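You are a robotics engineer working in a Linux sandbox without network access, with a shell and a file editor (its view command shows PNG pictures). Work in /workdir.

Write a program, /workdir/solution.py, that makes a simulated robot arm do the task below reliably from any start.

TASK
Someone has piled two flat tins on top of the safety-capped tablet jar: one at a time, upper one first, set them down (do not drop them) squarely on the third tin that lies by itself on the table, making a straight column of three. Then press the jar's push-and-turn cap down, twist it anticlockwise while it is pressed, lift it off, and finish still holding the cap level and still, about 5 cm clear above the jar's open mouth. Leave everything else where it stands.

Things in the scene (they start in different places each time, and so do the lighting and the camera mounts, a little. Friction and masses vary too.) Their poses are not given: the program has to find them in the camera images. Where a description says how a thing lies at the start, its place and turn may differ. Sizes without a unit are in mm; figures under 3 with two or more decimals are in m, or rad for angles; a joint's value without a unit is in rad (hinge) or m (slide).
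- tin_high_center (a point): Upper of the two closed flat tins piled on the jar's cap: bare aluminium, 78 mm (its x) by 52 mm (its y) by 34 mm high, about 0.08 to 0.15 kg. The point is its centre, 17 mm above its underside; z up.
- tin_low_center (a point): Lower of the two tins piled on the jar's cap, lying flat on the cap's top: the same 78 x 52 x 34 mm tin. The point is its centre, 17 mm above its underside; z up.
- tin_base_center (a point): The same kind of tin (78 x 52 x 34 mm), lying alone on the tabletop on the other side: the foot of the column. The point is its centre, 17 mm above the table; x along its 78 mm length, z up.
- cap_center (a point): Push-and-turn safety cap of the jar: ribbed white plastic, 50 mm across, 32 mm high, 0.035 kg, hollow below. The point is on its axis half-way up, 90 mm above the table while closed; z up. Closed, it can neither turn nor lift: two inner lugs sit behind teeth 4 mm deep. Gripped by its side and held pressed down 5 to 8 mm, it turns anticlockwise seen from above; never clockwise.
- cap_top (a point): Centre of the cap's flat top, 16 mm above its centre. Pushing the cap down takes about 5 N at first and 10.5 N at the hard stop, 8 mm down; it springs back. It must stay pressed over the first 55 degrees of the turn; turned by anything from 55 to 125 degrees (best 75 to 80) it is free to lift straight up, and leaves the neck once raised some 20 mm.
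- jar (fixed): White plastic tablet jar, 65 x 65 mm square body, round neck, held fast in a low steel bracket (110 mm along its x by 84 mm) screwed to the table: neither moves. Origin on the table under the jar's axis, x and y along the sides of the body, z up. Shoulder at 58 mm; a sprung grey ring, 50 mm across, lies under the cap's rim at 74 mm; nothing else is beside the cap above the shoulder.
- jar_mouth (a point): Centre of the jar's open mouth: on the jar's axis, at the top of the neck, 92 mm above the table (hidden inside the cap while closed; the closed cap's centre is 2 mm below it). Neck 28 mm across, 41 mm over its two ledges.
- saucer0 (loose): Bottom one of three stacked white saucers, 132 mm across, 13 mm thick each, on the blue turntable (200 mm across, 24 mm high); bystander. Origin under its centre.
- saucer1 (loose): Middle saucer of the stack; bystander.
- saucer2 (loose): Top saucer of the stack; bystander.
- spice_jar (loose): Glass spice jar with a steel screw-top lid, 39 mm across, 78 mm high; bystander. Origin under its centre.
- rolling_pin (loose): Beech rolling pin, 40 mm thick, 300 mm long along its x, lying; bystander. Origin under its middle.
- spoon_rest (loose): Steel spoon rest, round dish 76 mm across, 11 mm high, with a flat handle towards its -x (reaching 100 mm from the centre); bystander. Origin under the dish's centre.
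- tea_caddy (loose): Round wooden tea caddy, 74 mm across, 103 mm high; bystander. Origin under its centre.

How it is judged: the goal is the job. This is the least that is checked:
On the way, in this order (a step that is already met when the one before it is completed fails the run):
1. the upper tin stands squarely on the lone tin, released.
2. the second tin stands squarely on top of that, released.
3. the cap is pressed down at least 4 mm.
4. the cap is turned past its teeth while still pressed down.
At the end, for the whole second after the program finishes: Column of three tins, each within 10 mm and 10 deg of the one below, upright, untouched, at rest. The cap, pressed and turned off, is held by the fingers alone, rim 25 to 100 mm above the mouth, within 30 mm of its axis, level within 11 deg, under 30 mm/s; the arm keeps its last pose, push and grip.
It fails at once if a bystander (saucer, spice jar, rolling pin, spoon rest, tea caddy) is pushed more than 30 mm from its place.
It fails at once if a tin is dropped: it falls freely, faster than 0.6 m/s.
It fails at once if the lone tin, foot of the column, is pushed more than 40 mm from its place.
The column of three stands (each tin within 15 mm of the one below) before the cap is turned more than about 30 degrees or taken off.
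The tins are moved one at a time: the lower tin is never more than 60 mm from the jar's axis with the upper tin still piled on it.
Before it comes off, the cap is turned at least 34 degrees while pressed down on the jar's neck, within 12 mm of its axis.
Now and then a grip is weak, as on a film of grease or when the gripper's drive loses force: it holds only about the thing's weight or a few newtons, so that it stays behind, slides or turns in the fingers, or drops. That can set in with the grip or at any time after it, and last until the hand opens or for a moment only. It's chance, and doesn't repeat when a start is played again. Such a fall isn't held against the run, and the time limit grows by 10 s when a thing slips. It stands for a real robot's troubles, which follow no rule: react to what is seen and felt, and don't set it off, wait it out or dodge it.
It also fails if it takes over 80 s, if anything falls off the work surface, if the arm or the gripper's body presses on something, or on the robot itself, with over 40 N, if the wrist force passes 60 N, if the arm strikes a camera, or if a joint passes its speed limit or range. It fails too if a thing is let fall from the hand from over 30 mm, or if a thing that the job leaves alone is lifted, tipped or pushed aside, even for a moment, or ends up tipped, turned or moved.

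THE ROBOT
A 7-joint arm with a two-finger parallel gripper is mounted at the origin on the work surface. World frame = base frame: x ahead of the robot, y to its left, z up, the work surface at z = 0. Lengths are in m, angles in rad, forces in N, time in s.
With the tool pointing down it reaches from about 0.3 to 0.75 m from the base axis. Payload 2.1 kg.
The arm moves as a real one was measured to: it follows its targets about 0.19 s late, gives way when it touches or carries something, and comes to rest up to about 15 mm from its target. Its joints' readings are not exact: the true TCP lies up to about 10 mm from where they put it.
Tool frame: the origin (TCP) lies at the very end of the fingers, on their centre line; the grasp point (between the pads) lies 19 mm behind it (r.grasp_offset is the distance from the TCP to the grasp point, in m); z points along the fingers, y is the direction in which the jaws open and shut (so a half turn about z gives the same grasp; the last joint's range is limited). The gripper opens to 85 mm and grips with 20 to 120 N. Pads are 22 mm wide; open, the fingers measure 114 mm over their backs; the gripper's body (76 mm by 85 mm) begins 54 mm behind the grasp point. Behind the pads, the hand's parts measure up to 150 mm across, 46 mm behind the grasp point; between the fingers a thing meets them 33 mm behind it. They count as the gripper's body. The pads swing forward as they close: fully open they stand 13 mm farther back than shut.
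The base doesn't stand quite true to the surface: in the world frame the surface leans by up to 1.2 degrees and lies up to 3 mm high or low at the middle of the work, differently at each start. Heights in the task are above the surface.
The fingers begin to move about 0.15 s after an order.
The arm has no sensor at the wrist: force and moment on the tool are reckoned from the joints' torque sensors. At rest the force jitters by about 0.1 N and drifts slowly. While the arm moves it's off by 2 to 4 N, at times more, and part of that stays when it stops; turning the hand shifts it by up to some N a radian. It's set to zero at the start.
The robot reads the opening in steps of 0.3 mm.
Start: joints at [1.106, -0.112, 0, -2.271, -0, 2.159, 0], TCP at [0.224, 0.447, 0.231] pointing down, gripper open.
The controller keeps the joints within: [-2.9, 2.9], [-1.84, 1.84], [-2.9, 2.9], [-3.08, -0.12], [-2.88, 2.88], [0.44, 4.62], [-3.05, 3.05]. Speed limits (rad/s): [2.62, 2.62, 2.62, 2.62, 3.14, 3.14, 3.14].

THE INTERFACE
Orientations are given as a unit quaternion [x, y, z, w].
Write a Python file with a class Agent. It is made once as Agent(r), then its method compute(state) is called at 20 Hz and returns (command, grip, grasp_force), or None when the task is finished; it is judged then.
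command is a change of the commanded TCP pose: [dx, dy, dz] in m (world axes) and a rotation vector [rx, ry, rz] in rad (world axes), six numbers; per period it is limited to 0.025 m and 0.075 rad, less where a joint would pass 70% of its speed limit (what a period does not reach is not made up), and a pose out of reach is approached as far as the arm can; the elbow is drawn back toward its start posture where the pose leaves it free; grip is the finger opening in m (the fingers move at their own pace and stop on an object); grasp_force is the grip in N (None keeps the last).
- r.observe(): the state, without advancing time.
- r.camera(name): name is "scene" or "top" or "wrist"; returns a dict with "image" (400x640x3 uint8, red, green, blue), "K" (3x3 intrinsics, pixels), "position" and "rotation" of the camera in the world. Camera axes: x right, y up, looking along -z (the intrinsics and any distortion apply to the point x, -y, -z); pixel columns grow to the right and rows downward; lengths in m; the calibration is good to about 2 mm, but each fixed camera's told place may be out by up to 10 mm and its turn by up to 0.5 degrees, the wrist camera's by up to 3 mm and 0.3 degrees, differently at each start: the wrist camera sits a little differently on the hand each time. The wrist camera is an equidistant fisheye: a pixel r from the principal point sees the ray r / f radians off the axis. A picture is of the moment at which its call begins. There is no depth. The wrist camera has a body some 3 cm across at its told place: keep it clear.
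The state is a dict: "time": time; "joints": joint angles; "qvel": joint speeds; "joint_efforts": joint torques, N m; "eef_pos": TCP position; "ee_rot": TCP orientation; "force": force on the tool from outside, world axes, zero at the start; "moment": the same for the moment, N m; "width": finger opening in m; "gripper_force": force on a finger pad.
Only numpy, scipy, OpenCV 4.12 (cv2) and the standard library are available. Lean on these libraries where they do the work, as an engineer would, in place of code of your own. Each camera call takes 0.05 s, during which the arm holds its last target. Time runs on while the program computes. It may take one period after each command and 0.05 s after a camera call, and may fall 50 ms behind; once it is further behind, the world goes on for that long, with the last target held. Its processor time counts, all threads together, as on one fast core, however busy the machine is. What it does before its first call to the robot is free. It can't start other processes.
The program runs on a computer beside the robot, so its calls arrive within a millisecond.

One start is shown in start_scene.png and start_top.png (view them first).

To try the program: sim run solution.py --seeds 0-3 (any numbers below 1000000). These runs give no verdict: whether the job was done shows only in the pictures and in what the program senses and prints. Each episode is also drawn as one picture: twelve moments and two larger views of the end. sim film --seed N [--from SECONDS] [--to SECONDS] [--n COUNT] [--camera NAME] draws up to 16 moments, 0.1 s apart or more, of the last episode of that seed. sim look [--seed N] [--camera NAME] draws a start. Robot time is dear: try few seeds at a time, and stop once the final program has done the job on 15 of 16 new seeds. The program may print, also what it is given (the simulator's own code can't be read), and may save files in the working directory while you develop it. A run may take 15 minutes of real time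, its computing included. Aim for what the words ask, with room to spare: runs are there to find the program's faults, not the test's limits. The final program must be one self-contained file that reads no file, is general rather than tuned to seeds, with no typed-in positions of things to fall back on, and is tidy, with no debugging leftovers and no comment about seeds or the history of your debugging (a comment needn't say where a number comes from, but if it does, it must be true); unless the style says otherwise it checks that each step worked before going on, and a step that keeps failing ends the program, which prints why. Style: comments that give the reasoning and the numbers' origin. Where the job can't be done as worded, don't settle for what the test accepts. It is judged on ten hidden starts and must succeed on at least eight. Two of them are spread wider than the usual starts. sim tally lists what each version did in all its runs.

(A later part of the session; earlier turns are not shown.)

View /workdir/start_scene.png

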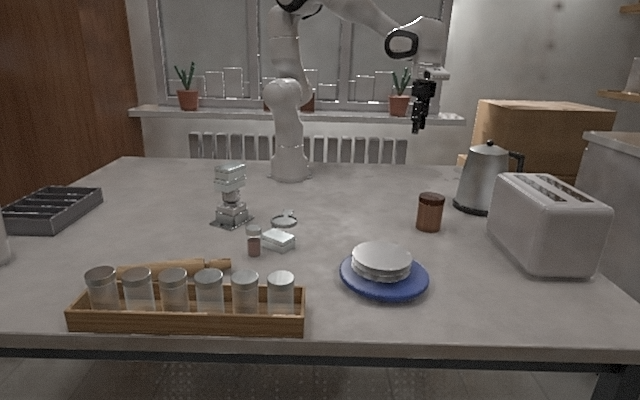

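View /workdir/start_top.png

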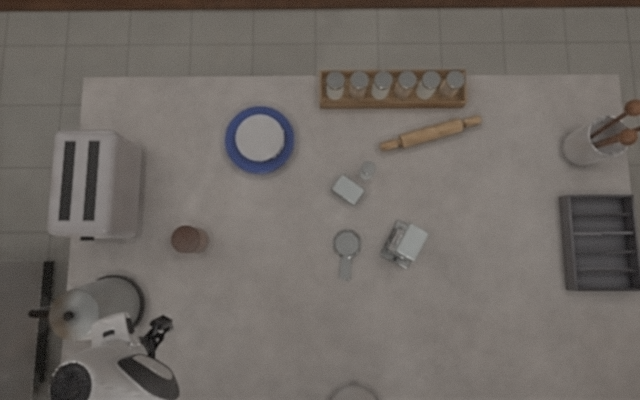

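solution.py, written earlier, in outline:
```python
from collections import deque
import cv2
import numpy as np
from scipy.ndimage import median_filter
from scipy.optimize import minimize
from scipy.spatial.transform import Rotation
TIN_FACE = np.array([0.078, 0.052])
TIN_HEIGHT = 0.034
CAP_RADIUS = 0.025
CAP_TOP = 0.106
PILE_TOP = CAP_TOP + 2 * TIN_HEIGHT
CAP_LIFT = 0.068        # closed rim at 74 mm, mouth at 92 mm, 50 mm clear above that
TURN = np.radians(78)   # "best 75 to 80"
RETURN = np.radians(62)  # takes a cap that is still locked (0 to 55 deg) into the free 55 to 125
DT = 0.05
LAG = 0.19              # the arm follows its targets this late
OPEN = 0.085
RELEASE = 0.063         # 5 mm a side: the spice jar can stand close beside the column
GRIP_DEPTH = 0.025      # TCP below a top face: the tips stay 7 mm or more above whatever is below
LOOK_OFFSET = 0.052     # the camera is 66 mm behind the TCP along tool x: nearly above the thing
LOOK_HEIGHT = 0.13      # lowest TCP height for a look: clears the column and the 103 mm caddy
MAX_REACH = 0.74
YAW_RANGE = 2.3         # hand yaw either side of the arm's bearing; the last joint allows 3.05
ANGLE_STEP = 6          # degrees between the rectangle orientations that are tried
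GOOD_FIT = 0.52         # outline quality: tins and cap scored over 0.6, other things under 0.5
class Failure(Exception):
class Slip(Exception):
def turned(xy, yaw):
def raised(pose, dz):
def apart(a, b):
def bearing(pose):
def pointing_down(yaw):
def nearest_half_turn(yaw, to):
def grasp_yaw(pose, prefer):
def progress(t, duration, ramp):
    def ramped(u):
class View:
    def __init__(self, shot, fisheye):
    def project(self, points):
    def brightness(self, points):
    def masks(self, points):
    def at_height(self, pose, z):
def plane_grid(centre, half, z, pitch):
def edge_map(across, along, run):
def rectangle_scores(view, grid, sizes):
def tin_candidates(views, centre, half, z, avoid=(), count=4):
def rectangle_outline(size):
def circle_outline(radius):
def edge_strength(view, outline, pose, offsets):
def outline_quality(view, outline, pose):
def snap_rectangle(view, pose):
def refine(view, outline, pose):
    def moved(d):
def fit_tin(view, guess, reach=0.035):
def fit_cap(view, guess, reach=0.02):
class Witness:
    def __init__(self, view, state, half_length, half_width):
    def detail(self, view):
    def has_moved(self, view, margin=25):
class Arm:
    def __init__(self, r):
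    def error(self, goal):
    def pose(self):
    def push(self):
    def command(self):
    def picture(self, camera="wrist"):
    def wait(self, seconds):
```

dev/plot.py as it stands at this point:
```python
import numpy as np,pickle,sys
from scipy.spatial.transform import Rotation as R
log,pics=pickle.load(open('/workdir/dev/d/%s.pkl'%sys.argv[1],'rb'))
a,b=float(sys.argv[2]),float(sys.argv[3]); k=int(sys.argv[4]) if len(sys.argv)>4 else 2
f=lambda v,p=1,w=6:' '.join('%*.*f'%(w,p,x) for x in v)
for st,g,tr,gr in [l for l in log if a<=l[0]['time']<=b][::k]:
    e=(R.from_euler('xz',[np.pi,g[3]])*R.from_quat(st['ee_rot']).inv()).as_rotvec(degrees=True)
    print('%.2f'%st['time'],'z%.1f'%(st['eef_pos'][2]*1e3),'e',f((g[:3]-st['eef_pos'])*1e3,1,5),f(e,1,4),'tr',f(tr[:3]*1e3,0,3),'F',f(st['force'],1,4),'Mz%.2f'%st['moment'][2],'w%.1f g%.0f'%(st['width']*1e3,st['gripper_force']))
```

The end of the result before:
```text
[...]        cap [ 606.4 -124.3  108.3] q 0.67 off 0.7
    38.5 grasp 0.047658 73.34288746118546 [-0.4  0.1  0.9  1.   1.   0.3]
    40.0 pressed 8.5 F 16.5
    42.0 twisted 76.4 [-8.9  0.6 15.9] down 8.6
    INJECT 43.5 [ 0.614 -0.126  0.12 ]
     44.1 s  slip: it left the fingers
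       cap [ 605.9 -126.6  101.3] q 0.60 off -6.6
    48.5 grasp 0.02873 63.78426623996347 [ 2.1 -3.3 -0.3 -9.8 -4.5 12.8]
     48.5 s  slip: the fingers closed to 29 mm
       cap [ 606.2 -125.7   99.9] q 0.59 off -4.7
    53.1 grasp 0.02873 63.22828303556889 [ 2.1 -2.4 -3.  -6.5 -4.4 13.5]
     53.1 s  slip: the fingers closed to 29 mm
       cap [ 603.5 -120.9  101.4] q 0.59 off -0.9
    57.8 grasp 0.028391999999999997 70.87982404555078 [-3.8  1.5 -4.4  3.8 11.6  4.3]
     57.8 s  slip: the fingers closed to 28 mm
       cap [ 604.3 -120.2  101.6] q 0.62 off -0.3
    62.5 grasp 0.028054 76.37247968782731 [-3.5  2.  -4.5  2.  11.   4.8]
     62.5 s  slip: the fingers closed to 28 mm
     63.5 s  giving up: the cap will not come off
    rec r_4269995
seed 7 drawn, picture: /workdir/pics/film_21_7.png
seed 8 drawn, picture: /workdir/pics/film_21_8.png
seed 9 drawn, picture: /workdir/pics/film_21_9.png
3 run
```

```bash
cd /workdir; python3 - <<'E'
import cv2,numpy as np,pickle
I=[]
for f,ts in (('r_3790029',(15,17,18.5,20.5,24,25,27)),('r_4376621',(35,37,38.5,41,53.3)),('r_4269995',(25.7,45.5,50,))):
    log,pics=pickle.load(open('dev/d/%s.pkl'%f,'rb'))
    for t in ts:
        i=np.argmin([abs(p[2]['time']-t) for p in pics])
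        n,c,st=pics[i]; im=c['image'][:,80:560,::-1].copy()
        cv2.putText(im,'%s %d t=%.1f'%(f,i,st['time']),(5,18),0,.6,(0,255,255),1); I.append(im)
I.append(I[0]*0)
cv2.imwrite('m1.png',np.vstack([np.hstack(I[i:i+4]) for i in range(0,16,4)]))
E
python3 dev/plot.py r_4376621 42.5 44.5 2; python3 dev/plot.py r_3790029 44.5 47.3 3; sim film --seed 9 --from 43 --to 46 --n 12 --camera scene
```

View /workdir/m1.png

```text
42.54 z97.5 e  -0.2   4.3 -57.0  0.5  0.1  0.4 tr  -5  -5   4 F -0.2  1.8  1.2 Mz-0.23 w70.0 g0
42.64 z71.7 e   8.0   3.0 -31.3  0.4  0.0  0.3 tr  -4  -5   4 F -0.8  2.2 -0.5 Mz-0.20 w70.0 g0
42.74 z50.6 e  11.8   0.9 -10.1  0.2 -0.3  0.3 tr  -1  -5   4 F -0.6  3.3 -1.1 Mz-0.29 w70.0 g0
42.84 z39.9 e  12.6   0.3   0.6  0.1 -0.5  0.3 tr   3  -5   6 F -1.7  4.2 -0.1 Mz-0.36 w70.0 g0
42.94 z38.5 e  11.2   0.6   2.0  0.1 -0.4  0.2 tr   7  -5   8 F -1.7  3.9 -1.1 Mz-0.34 w70.0 g0
43.04 z41.8 e   6.1   1.8  -1.4  0.3  0.1  0.2 tr   8  -3   6 F -1.4  2.7 -0.6 Mz-0.24 w70.0 g0
43.14 z45.6 e   0.4   2.6  -5.1  0.5  0.7  0.0 tr   5  -2   2 F -1.1  1.4  0.2 Mz-0.10 w70.0 g0
43.24 z47.2 e  -2.3   2.4  -6.7  0.6  0.9 -0.1 tr   3  -1  -1 F -0.5  1.7  0.5 Mz-0.16 w70.0 g0
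43.34 z46.1 e  -2.1   1.5  -5.7  0.6  0.8 -0.1 tr   3  -1  -3 F -0.5  1.8  0.7 Mz-0.14 w70.0 g0
43.44 z43.2 e  -0.7   0.9  -2.8  0.4  0.5 -0.2 tr   3  -1  -3 F -0.3  1.7  0.6 Mz-0.15 w70.0 g0
43.54 z39.8 e   0.9   0.2  -1.9  0.3  0.2 -0.2 tr   4  -1  -1 F -1.0  2.2 -0.1 Mz-0.18 w70.0 g0
43.64 z37.7 e   1.6  -0.0  -6.9  0.3  0.0 -0.2 tr   5  -1  -0 F -1.0  2.9  0.3 Mz-0.24 w70.0 g0
43.74 z36.6 e   1.2   0.1 -15.7  0.2 -0.0 -0.2 tr   5  -1  -0 F -0.8  2.8  0.7 Mz-0.24 w70.0 g0
43.84 z34.2 e   1.3   0.0 -21.1  0.2 -0.2 -0.2 tr   5  -1  -1 F -0.7  2.4  1.9 Mz-0.20 w70.0 g0
43.94 z28.4 e   2.9  -0.6 -18.7 -0.0 -0.7 -0.2 tr   7  -1  -3 F -0.7  1.5  1.4 Mz-0.13 w70.0 g0
44.04 z21.3 e   3.0  -0.9 -11.9 -0.1 -0.8 -0.2 tr   8  -2  -3 F -4.9  6.2 20.4 Mz-0.37 w70.0 g7
44.14 z21.7 e  -1.2   0.5 -12.2  0.1 -0.2 -0.2 tr   8  -2  -3 F -1.5  5.0  6.8 Mz-0.39 w70.0 g3
44.24 z21.5 e  -2.6   0.9   0.2  0.2 -0.0 -0.2 tr   7  -1  -4 F -2.4  5.2  7.2 Mz-0.40 w70.0 g3
44.34 z21.8 e  -3.3   1.2   2.9  0.2  0.1 -0.2 tr   6  -1  -5 F -1.3  4.8  2.6 Mz-0.38 w70.0 g1
44.44 z21.9 e  -3.5   1.2  12.8  0.2  0.1 -0.1 tr   4  -0  -3 F -1.1  4.9  1.8 Mz-0.39 w70.0 g1
44.55 z145.6 e  -3.4  -1.3  -2.7 -0.2 -0.0 -0.6 tr   3  -0   1 F  0.2 -2.6  1.1 Mz-0.16 w84.8 g0
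44.70 z145.1 e -35.8   6.4  -3.2 -0.2 -0.0 -0.3 tr   3  -1   0 F  0.0 -2.6  1.0 Mz-0.13 w84.8 g0
44.85 z138.6 e -38.9   7.5 -15.8 -0.3 -0.3 -0.1 tr  -3   0   1 F  1.8 -1.8 -0.1 Mz-0.11 w84.8 g0
45.00 z128.0 e -16.2   2.7 -18.5 -0.5 -0.3  0.1 tr  -7   1   1 F -0.2 -2.9  0.2 Mz-0.17 w84.8 g0
45.15 z113.0 e   1.4  -0.9  -3.7 -0.5 -0.2  0.1 tr  -4   0   0 F -2.1 -2.7 -0.6 Mz-0.12 w84.8 g0
45.30 z105.3 e   7.3  -2.4   4.0 -0.4 -0.2  0.2 tr   2  -2   3 F -0.4 -2.9 -1.8 Mz-0.17 w84.8 g0
45.45 z106.3 e   5.3  -2.7   3.1 -0.4  0.2  0.2 tr   5  -3   4 F -0.7 -2.4 -0.9 Mz-0.12 w84.8 g0
45.60 z109.2 e   1.6  -1.8  -0.6 -0.3  0.5  0.2 tr   5  -4   4 F  0.0 -2.1 -1.2 Mz-0.11 w84.8 g0
45.75 z111.2 e  -0.8  -0.3 -11.5 -0.0  0.8  0.1 tr   3  -4   2 F  0.1 -1.1 -1.8 Mz-0.06 w84.8 g0
45.90 z109.3 e   0.0  -0.0 -23.8  0.0  0.6  0.1 tr   3  -4   1 F  0.5 -1.7  0.7 Mz-0.10 w84.8 g0
46.05 z99.6 e   3.1  -0.7 -21.0 -0.1 -0.3  0.0 tr   6  -4  -1 F -0.4 -2.1 -0.2 Mz-0.12 w84.8 g0
46.20 z85.8 e   3.2  -0.5  -7.4 -0.1 -0.5  0.0 tr   7  -5  -2 F -0.8 -1.8 -0.4 Mz-0.09 w84.8 g0
46.35 z76.5 e   2.3  -0.2   1.9  0.0 -0.5  0.0 tr   8  -5   1 F -1.2 -1.7 -1.6 Mz-0.05 w84.8 g0
46.50 z75.7 e   0.5   0.1   2.7  0.0 -0.3  0.0 tr   8  -4   3 F -0.5 -2.5 -1.2 Mz-0.13 w84.8 g0
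46.65 z77.7 e  -2.3   0.7   0.7  0.1  0.0  0.0 tr   8  -4   3 F -0.6 -2.5 -2.0 Mz-0.12 w84.8 g0
46.80 z78.3 e  -3.2   0.9   0.0  0.1  0.1  0.0 tr   8  -4   3 F -1.0 -2.5 -2.0 Mz-0.12 w72.7 g0
46.95 z78.5 e  -3.6   0.4  -0.2  0.0  0.2  0.0 tr   8  -4   3 F -0.6 10.3  6.3 Mz-0.18 w51.0 g9
47.10 z79.7 e  -5.1  -2.1  -2.8  0.0  0.3 -0.1 tr   8  -4   3 F -0.8 -1.5 -2.9 Mz-0.12 w48.3 g75
47.25 z79.7 e  -5.1  -2.1  -7.3  0.0  0.3 -0.1 tr   8  -4   3 F -0.8 -1.3 -2.5 Mz-0.08 w48.3 g75
picture: /workdir/pics/part_0_9.png
```

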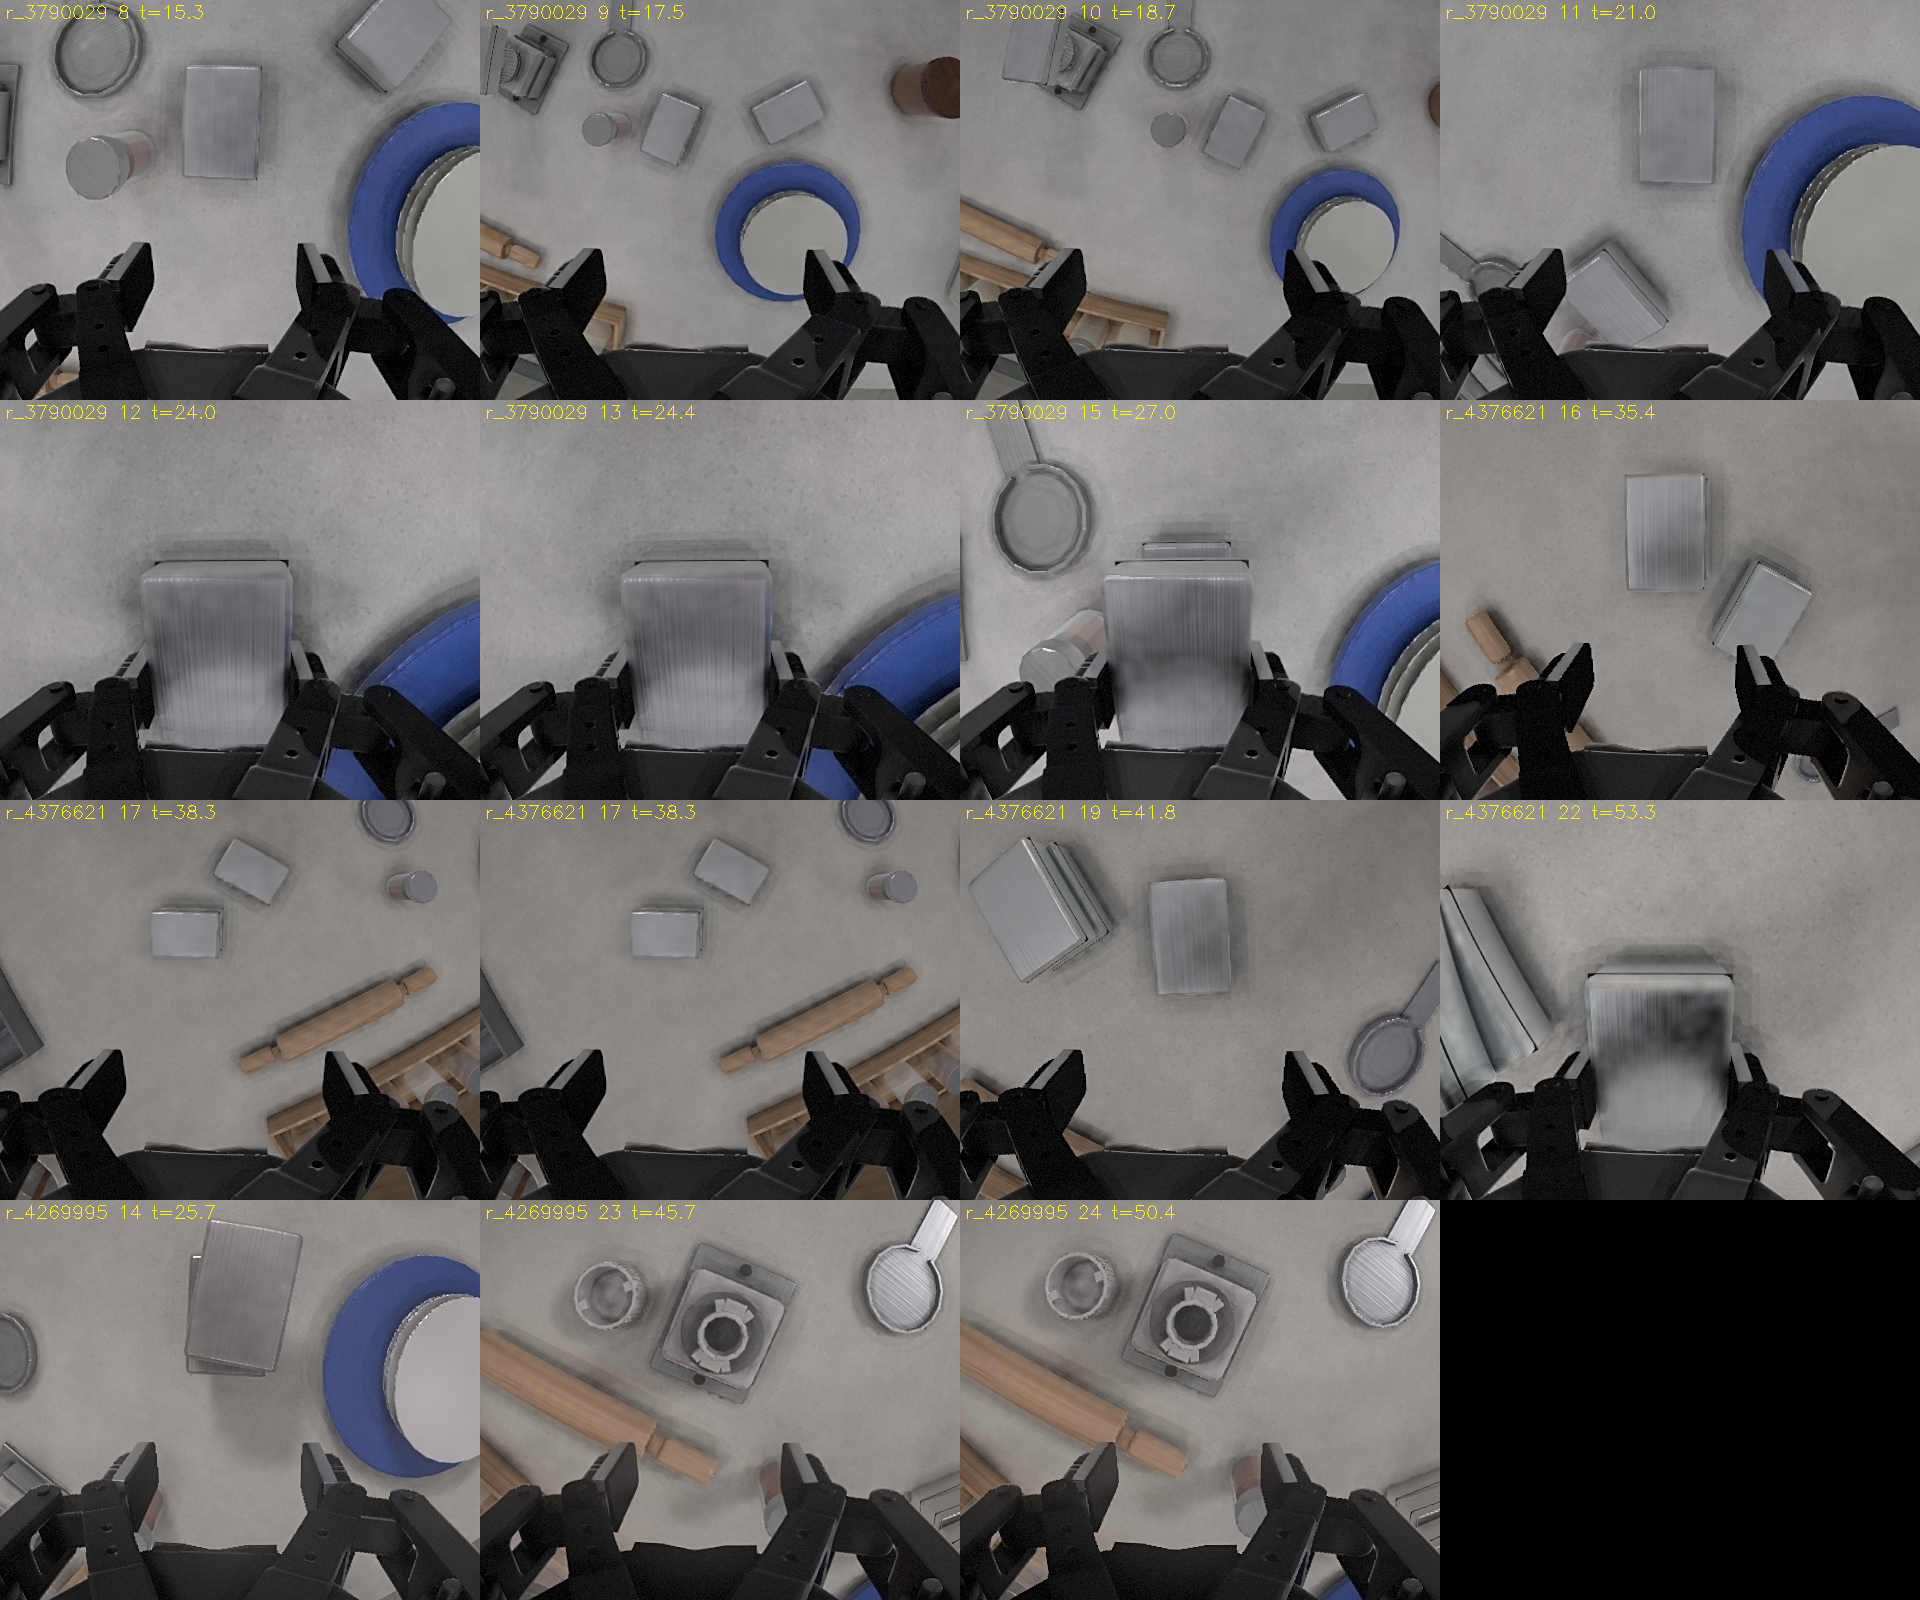

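```bash
cd /workdir; cat > dev/t6.py <<'E'
import sys;sys.path.insert(0,'.')
from solution import *
import pickle,io,contextlib
def meas(v,guess):
    with contextlib.redirect_stdout(io.StringIO()): P,q=fit_tin(v,guess)
    # straightness: share of gradient energy across the outline, in a band round it
    g=np.mgrid[-.045:.0451:.0005,-.032:.0321:.0005].transpose(1,2,0)
    im=cv2.GaussianBlur(v.brightness(np.dstack([turned(g,P[3])+P[:2],np.full(g.shape[:2],P[2])])),(0,0),1.5)
    gx,gy=np.abs(np.gradient(im))
    ax,ay=np.abs(g[...,0]),np.abs(g[...,1])
    ends=(abs(ax-.039)<.003)&(ay<.023); sides=(abs(ay-.026)<.003)&(ax<.036)
    across=gx[ends].sum()+gy[sides].sum(); along=gy[ends].sum()+gx[sides].sum()
    return '%.2f/%.2f'%(q,along/across)
L=lambda f:pickle.load(open('dev/d/%s.pkl'%f,'rb'))[1]
pics=L('r_4178055')
print('false',[meas(View(pics[i][1],True),np.r_[xy,z,0]) for i,xy,z in ((10,(.55,-.04),.034),(17,(.55,-.04),.034),(16,(.55,-.04),.034),(16,(.508,.07),.034),(16,(.508,.07),.14),(17,(.508,.07),.14),(9,(.563,-.19),.102),(3,(.62,-.12),.034))])
print('true',[meas(View(pics[i][1],True),np.r_[xy,z,0]) for i,xy,z in ((3,(.565,-.188),.034),(9,(.563,-.19),.068),(15,(.563,-.19),.102),(4,(.508,.068),.174),(10,(.508,.07),.14))])
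for f,b,p,ex in (('r_3790029',(.575,.117),(.518,-.116),[(11,(.522,.252),.034),(8,(.49,.02),.034)]),('r_4376621',(.551,-.293),(.397,.188),[(19,(.524,-.19),.034)]),('r_4269995',(.584,.176),(.609,-.12),[(14,(.575,.187),.102),(10,(.609,-.12),.14)])):
    pics=L(f); print(f,[meas(View(pics[i][1],True),np.r_[xy,z,0]) for i,xy,z in [(3,b,.034),(4,p,.174)]+ex])
def cap(v,xy):
    with contextlib.redirect_stdout(io.StringIO()): P,q=fit_cap(v,np.r_[xy,.106,0])
    return '%.2f sd %.3f'%(q,v.brightness(plane_grid(P,(.014,.014),P[2],.001)).std())
pics=L('r_4269995'); print([cap(View(pics[i][1],True),(.606,-.124)) for i in (20,23,24)])
pics=L('r_4178055'); print([cap(View(pics[i][1],True),(.508,.07)) for i in (16,17)])
E
python3 dev/t6.py
```

```text
false ['0.53/0.56', '0.59/0.33', '0.56/0.52', '0.47/0.29', '0.00/0.31', '0.50/0.39', '0.40/0.24', '0.00/0.61']
true ['0.73/0.14', '0.68/0.13', '0.71/0.11', '0.66/0.20', '0.66/0.27']
r_3790029 ['0.72/0.23', '0.78/0.15', '0.63/0.18', '0.00/0.54']
r_4376621 ['0.71/0.14', '0.75/0.21', '0.74/0.19']
r_4269995 ['0.81/0.13', '0.77/0.14', '0.78/0.22', '0.78/0.12']
['0.68 sd 0.013', '0.59 sd 0.358', '0.61 sd 0.374']
['0.75 sd 0.019', '0.62 sd 0.015']
```

```bash
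cd /workdir; python3 - <<'E'
import numpy as np,pickle
for f,a,b in (('r_3790029',56.5,59.2),('r_4376621',68,70.7),('r_4269995',41.5,43.8)):
    log,pics=pickle.load(open('dev/d/%s.pkl'%f,'rb'))
    for st,g,tr,gr in [l for l in log if a<=l[0]['time']<=b][::3]:
        print('%.2f'%st['time'],np.round(st['eef_pos']*1e3,1),np.round(g[:3]*1e3,1),np.round(tr[:3]*1e3,1),np.round(st['force'],1))
    print()
E
```

```text
56.50 [ 517.2 -110.8   71.6] [ 517.6 -111.5   42.8] [-2.7 -1.   4.8] [-5.   0.8 15.6]
56.65 [ 517.2 -110.8   71.7] [ 517.4 -111.2   42.8] [-2.7 -1.   4.8] [-3.5  1.4 13.2]
56.80 [ 517.2 -111.    71.7] [ 517.3 -111.1   42.8] [-2.7 -1.   4.8] [-2.8  0.1 13.2]
56.95 [ 517.1 -111.    71.7] [ 517.3 -111.1   42.8] [-2.7 -1.   4.8] [-4.   1.2 14.7]
57.15 [ 517.1 -111.    71.6] [ 517.2 -111.    48.8] [-2.7 -1.   4.8] [-4.   1.7 15.4]
57.30 [ 517.1 -111.    71.7] [ 517.2 -111.    57.8] [-2.7 -1.   4.8] [-4.   1.9 13.8]
57.45 [ 517.2 -111.    71.9] [ 517.2 -111.    66.8] [-2.7 -1.   4.8] [-3.7  1.6  9.2]
57.60 [ 517.3 -111.1   73.2] [ 517.2 -111.1   75.8] [-2.7 -1.   4.8] [-3.8  2.1  7.9]
57.75 [ 517.2 -111.3   78.1] [ 517.2 -111.1   84.8] [-2.7 -1.   4.8] [-2.   2.5  4.8]
57.90 [ 517.  -111.5   83. ] [ 517.1 -111.2   93.8] [-2.7 -1.   4.8] [-0.2  0.7 -0.2]
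58.05 [ 516.1 -112.2   86.2] [ 517.1 -111.3  102.8] [-2.7 -1.   4.8] [-0.7  0.2 -1.3]
58.20 [ 515.7 -112.6   92.8] [ 517.1 -111.3  111.8] [-2.7 -1.   4.8] [-1.2  1.  -0.7]
58.35 [ 515.8 -112.8  102.3] [ 517.1 -111.3  120.8] [-2.7 -1.   4.8] [-0.8  0.4 -0.7]
58.50 [ 515.8 -112.9  112.3] [ 517.  -111.4  126. ] [-2.1 -0.2  6.2] [-0.3 -0.  -0.6]
58.65 [ 515.1 -112.4  120.3] [ 516.8 -111.7  142.4] [-1.1  0.2  6.5] [ 0.2 -1.4 -1.3]
58.80 [ 515.5 -112.1  130.6] [ 516.8 -111.8  148.1] [-0.5  0.3  8. ] [-1.   0.5 -3.1]
58.95 [ 517.6 -112.7  144. ] [ 516.8 -111.8  148.1] [-1.4  0.7  8.3] [-1.8  1.6 -0.8]
59.10 [ 517.6 -112.5  150.6] [ 516.8 -111.8  148.1] [-2.   1.1  6.4] [-0.4  0.7  0.7]

68.00 [392.6 192.3  73.6] [393.6 192.4  48.5] [-1.7 -2.2  3.7] [-2.1 -2.5 20.7]
68.15 [392.6 191.8  73.6] [393.2 192.2  48.5] [-1.7 -2.2  3.7] [-1.  -1.8 21.5]
68.30 [392.7 191.5  73.6] [393.  192.   48.5] [-1.7 -2.2  3.7] [-0.9 -2.1 21. ]
68.45 [392.6 191.5  73.6] [392.9 191.8  48.5] [-1.7 -2.2  3.7] [-1.3 -0.8 20.5]
68.65 [392.6 191.4  73.6] [392.8 191.6  54.5] [-1.7 -2.2  3.7] [-1.6 -1.1 20.5]
68.80 [392.6 191.4  73.7] [392.7 191.6  63.5] [-1.7 -2.2  3.7] [-0.5 -0.5 15.3]
68.95 [392.7 191.4  73.9] [392.7 191.5  72.5] [-1.7 -2.2  3.7] [0.6 0.4 9.1]
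69.10 [392.7 191.3  75.3] [392.7 191.5  81.5] [-1.7 -2.2  3.7] [1.1 1.9 7.1]
69.25 [392.7 191.2  80.6] [392.7 191.4  90.5] [-1.7 -2.2  3.7] [2.1 2.2 2.9]
69.40 [392.3 190.7  85.9] [392.6 191.3  99.5] [-1.7 -2.2  3.7] [ 3.9  2.4 -1.7]
69.55 [391.7 190.   90.5] [392.6 191.3 108.5] [-1.7 -2.2  3.7] [ 4.4  2.4 -2.8]
69.70 [391.9 189.4  98. ] [392.6 191.3 117.5] [-1.7 -2.2  3.7] [ 4.9 -0.2 -2.1]
69.85 [392.2 188.6 107.4] [392.6 191.3 123.8] [-1.7 -1.7  4.3] [ 4.6  1.3 -1.7]
70.00 [392.4 188.2 116.7] [392.6 191.1 134.3] [-1.6  0.   5.9] [ 6.2  1.9 -1.9]
70.15 [391.9 188.5 124.9] [392.5 191.  148.6] [-1.2  1.1  6.3] [ 5.3  1.8 -2.5]
70.30 [392.7 189.4 137.5] [392.5 191.  149.9] [-1.4  1.6  7.9] [ 4.   0.8 -1.8]
70.45 [394.2 190.5 149.1] [392.5 191.  149.9] [-2.7  1.5  7. ] [ 4.   0.7 -1.4]

41.54 [ 607.4 -122.1   73.5] [ 607.3 -123.    46.9] [ 5.4 -3.4  2.3] [-5.8  1.9 12.2]
41.69 [ 607.3 -121.7   73.4] [ 607.3 -122.5   46.9] [ 5.4 -3.4  2.3] [-6.9  0.9 14.2]
41.84 [ 607.2 -121.7   73.4] [ 607.3 -122.2   46.9] [ 5.4 -3.4  2.3] [-8.5  1.3 15.3]
41.99 [ 607.2 -121.7   73.4] [ 607.3 -122.    49.9] [ 5.4 -3.4  2.3] [-8.9  0.6 15.9]
42.19 [ 607.2 -121.8   73.4] [ 607.2 -121.9   58.9] [ 5.4 -3.4  2.3] [-8.9  1.2 14.7]
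42.34 [ 607.3 -121.9   73.7] [ 607.3 -121.9   67.9] [ 5.4 -3.4  2.3] [-8.4  1.6 10.5]
42.49 [ 607.3 -121.9   74. ] [ 607.3 -121.9   76.9] [ 5.4 -3.4  2.3] [-7.4  1.2  6.5]
42.64 [ 607.3 -122.    76.5] [ 607.3 -121.9   85.9] [ 5.4 -3.4  2.3] [-6.7  0.7  4.1]
42.79 [ 607.2 -122.    81.8] [ 607.3 -121.9   94.9] [ 5.4 -3.4  2.3] [-5.4  0.9  0.1]
42.94 [ 607.1 -122.6   85.3] [ 607.2 -122.1  103.9] [ 5.4 -3.4  2.3] [-2.9 -0.1 -3.7]
43.09 [ 607.  -123.2   88.6] [ 607.2 -122.2  112.9] [ 5.4 -3.4  2.3] [-2.1  0.7 -4.6]
43.24 [ 607.1 -123.3   96.1] [ 607.2 -122.2  121.9] [ 5.4 -3.4  2.3] [-2.7 -0.1 -5.1]
43.39 [ 612.1 -124.9  108.6] [ 607.2 -122.2  128.2] [ 3.8 -2.7  2.9] [-0.7 -0.5 -2.2]
43.54 [ 613.9 -125.7  120.1] [ 607.1 -122.5  139. ] [-0.4 -0.6  4.4] [-0.2 -1.  -3.7]
43.69 [ 610.7 -124.4  128.1] [ 607.1 -122.8  149.7] [-1.4  0.   5.2] [ 0.8 -1.3 -4.2]
```

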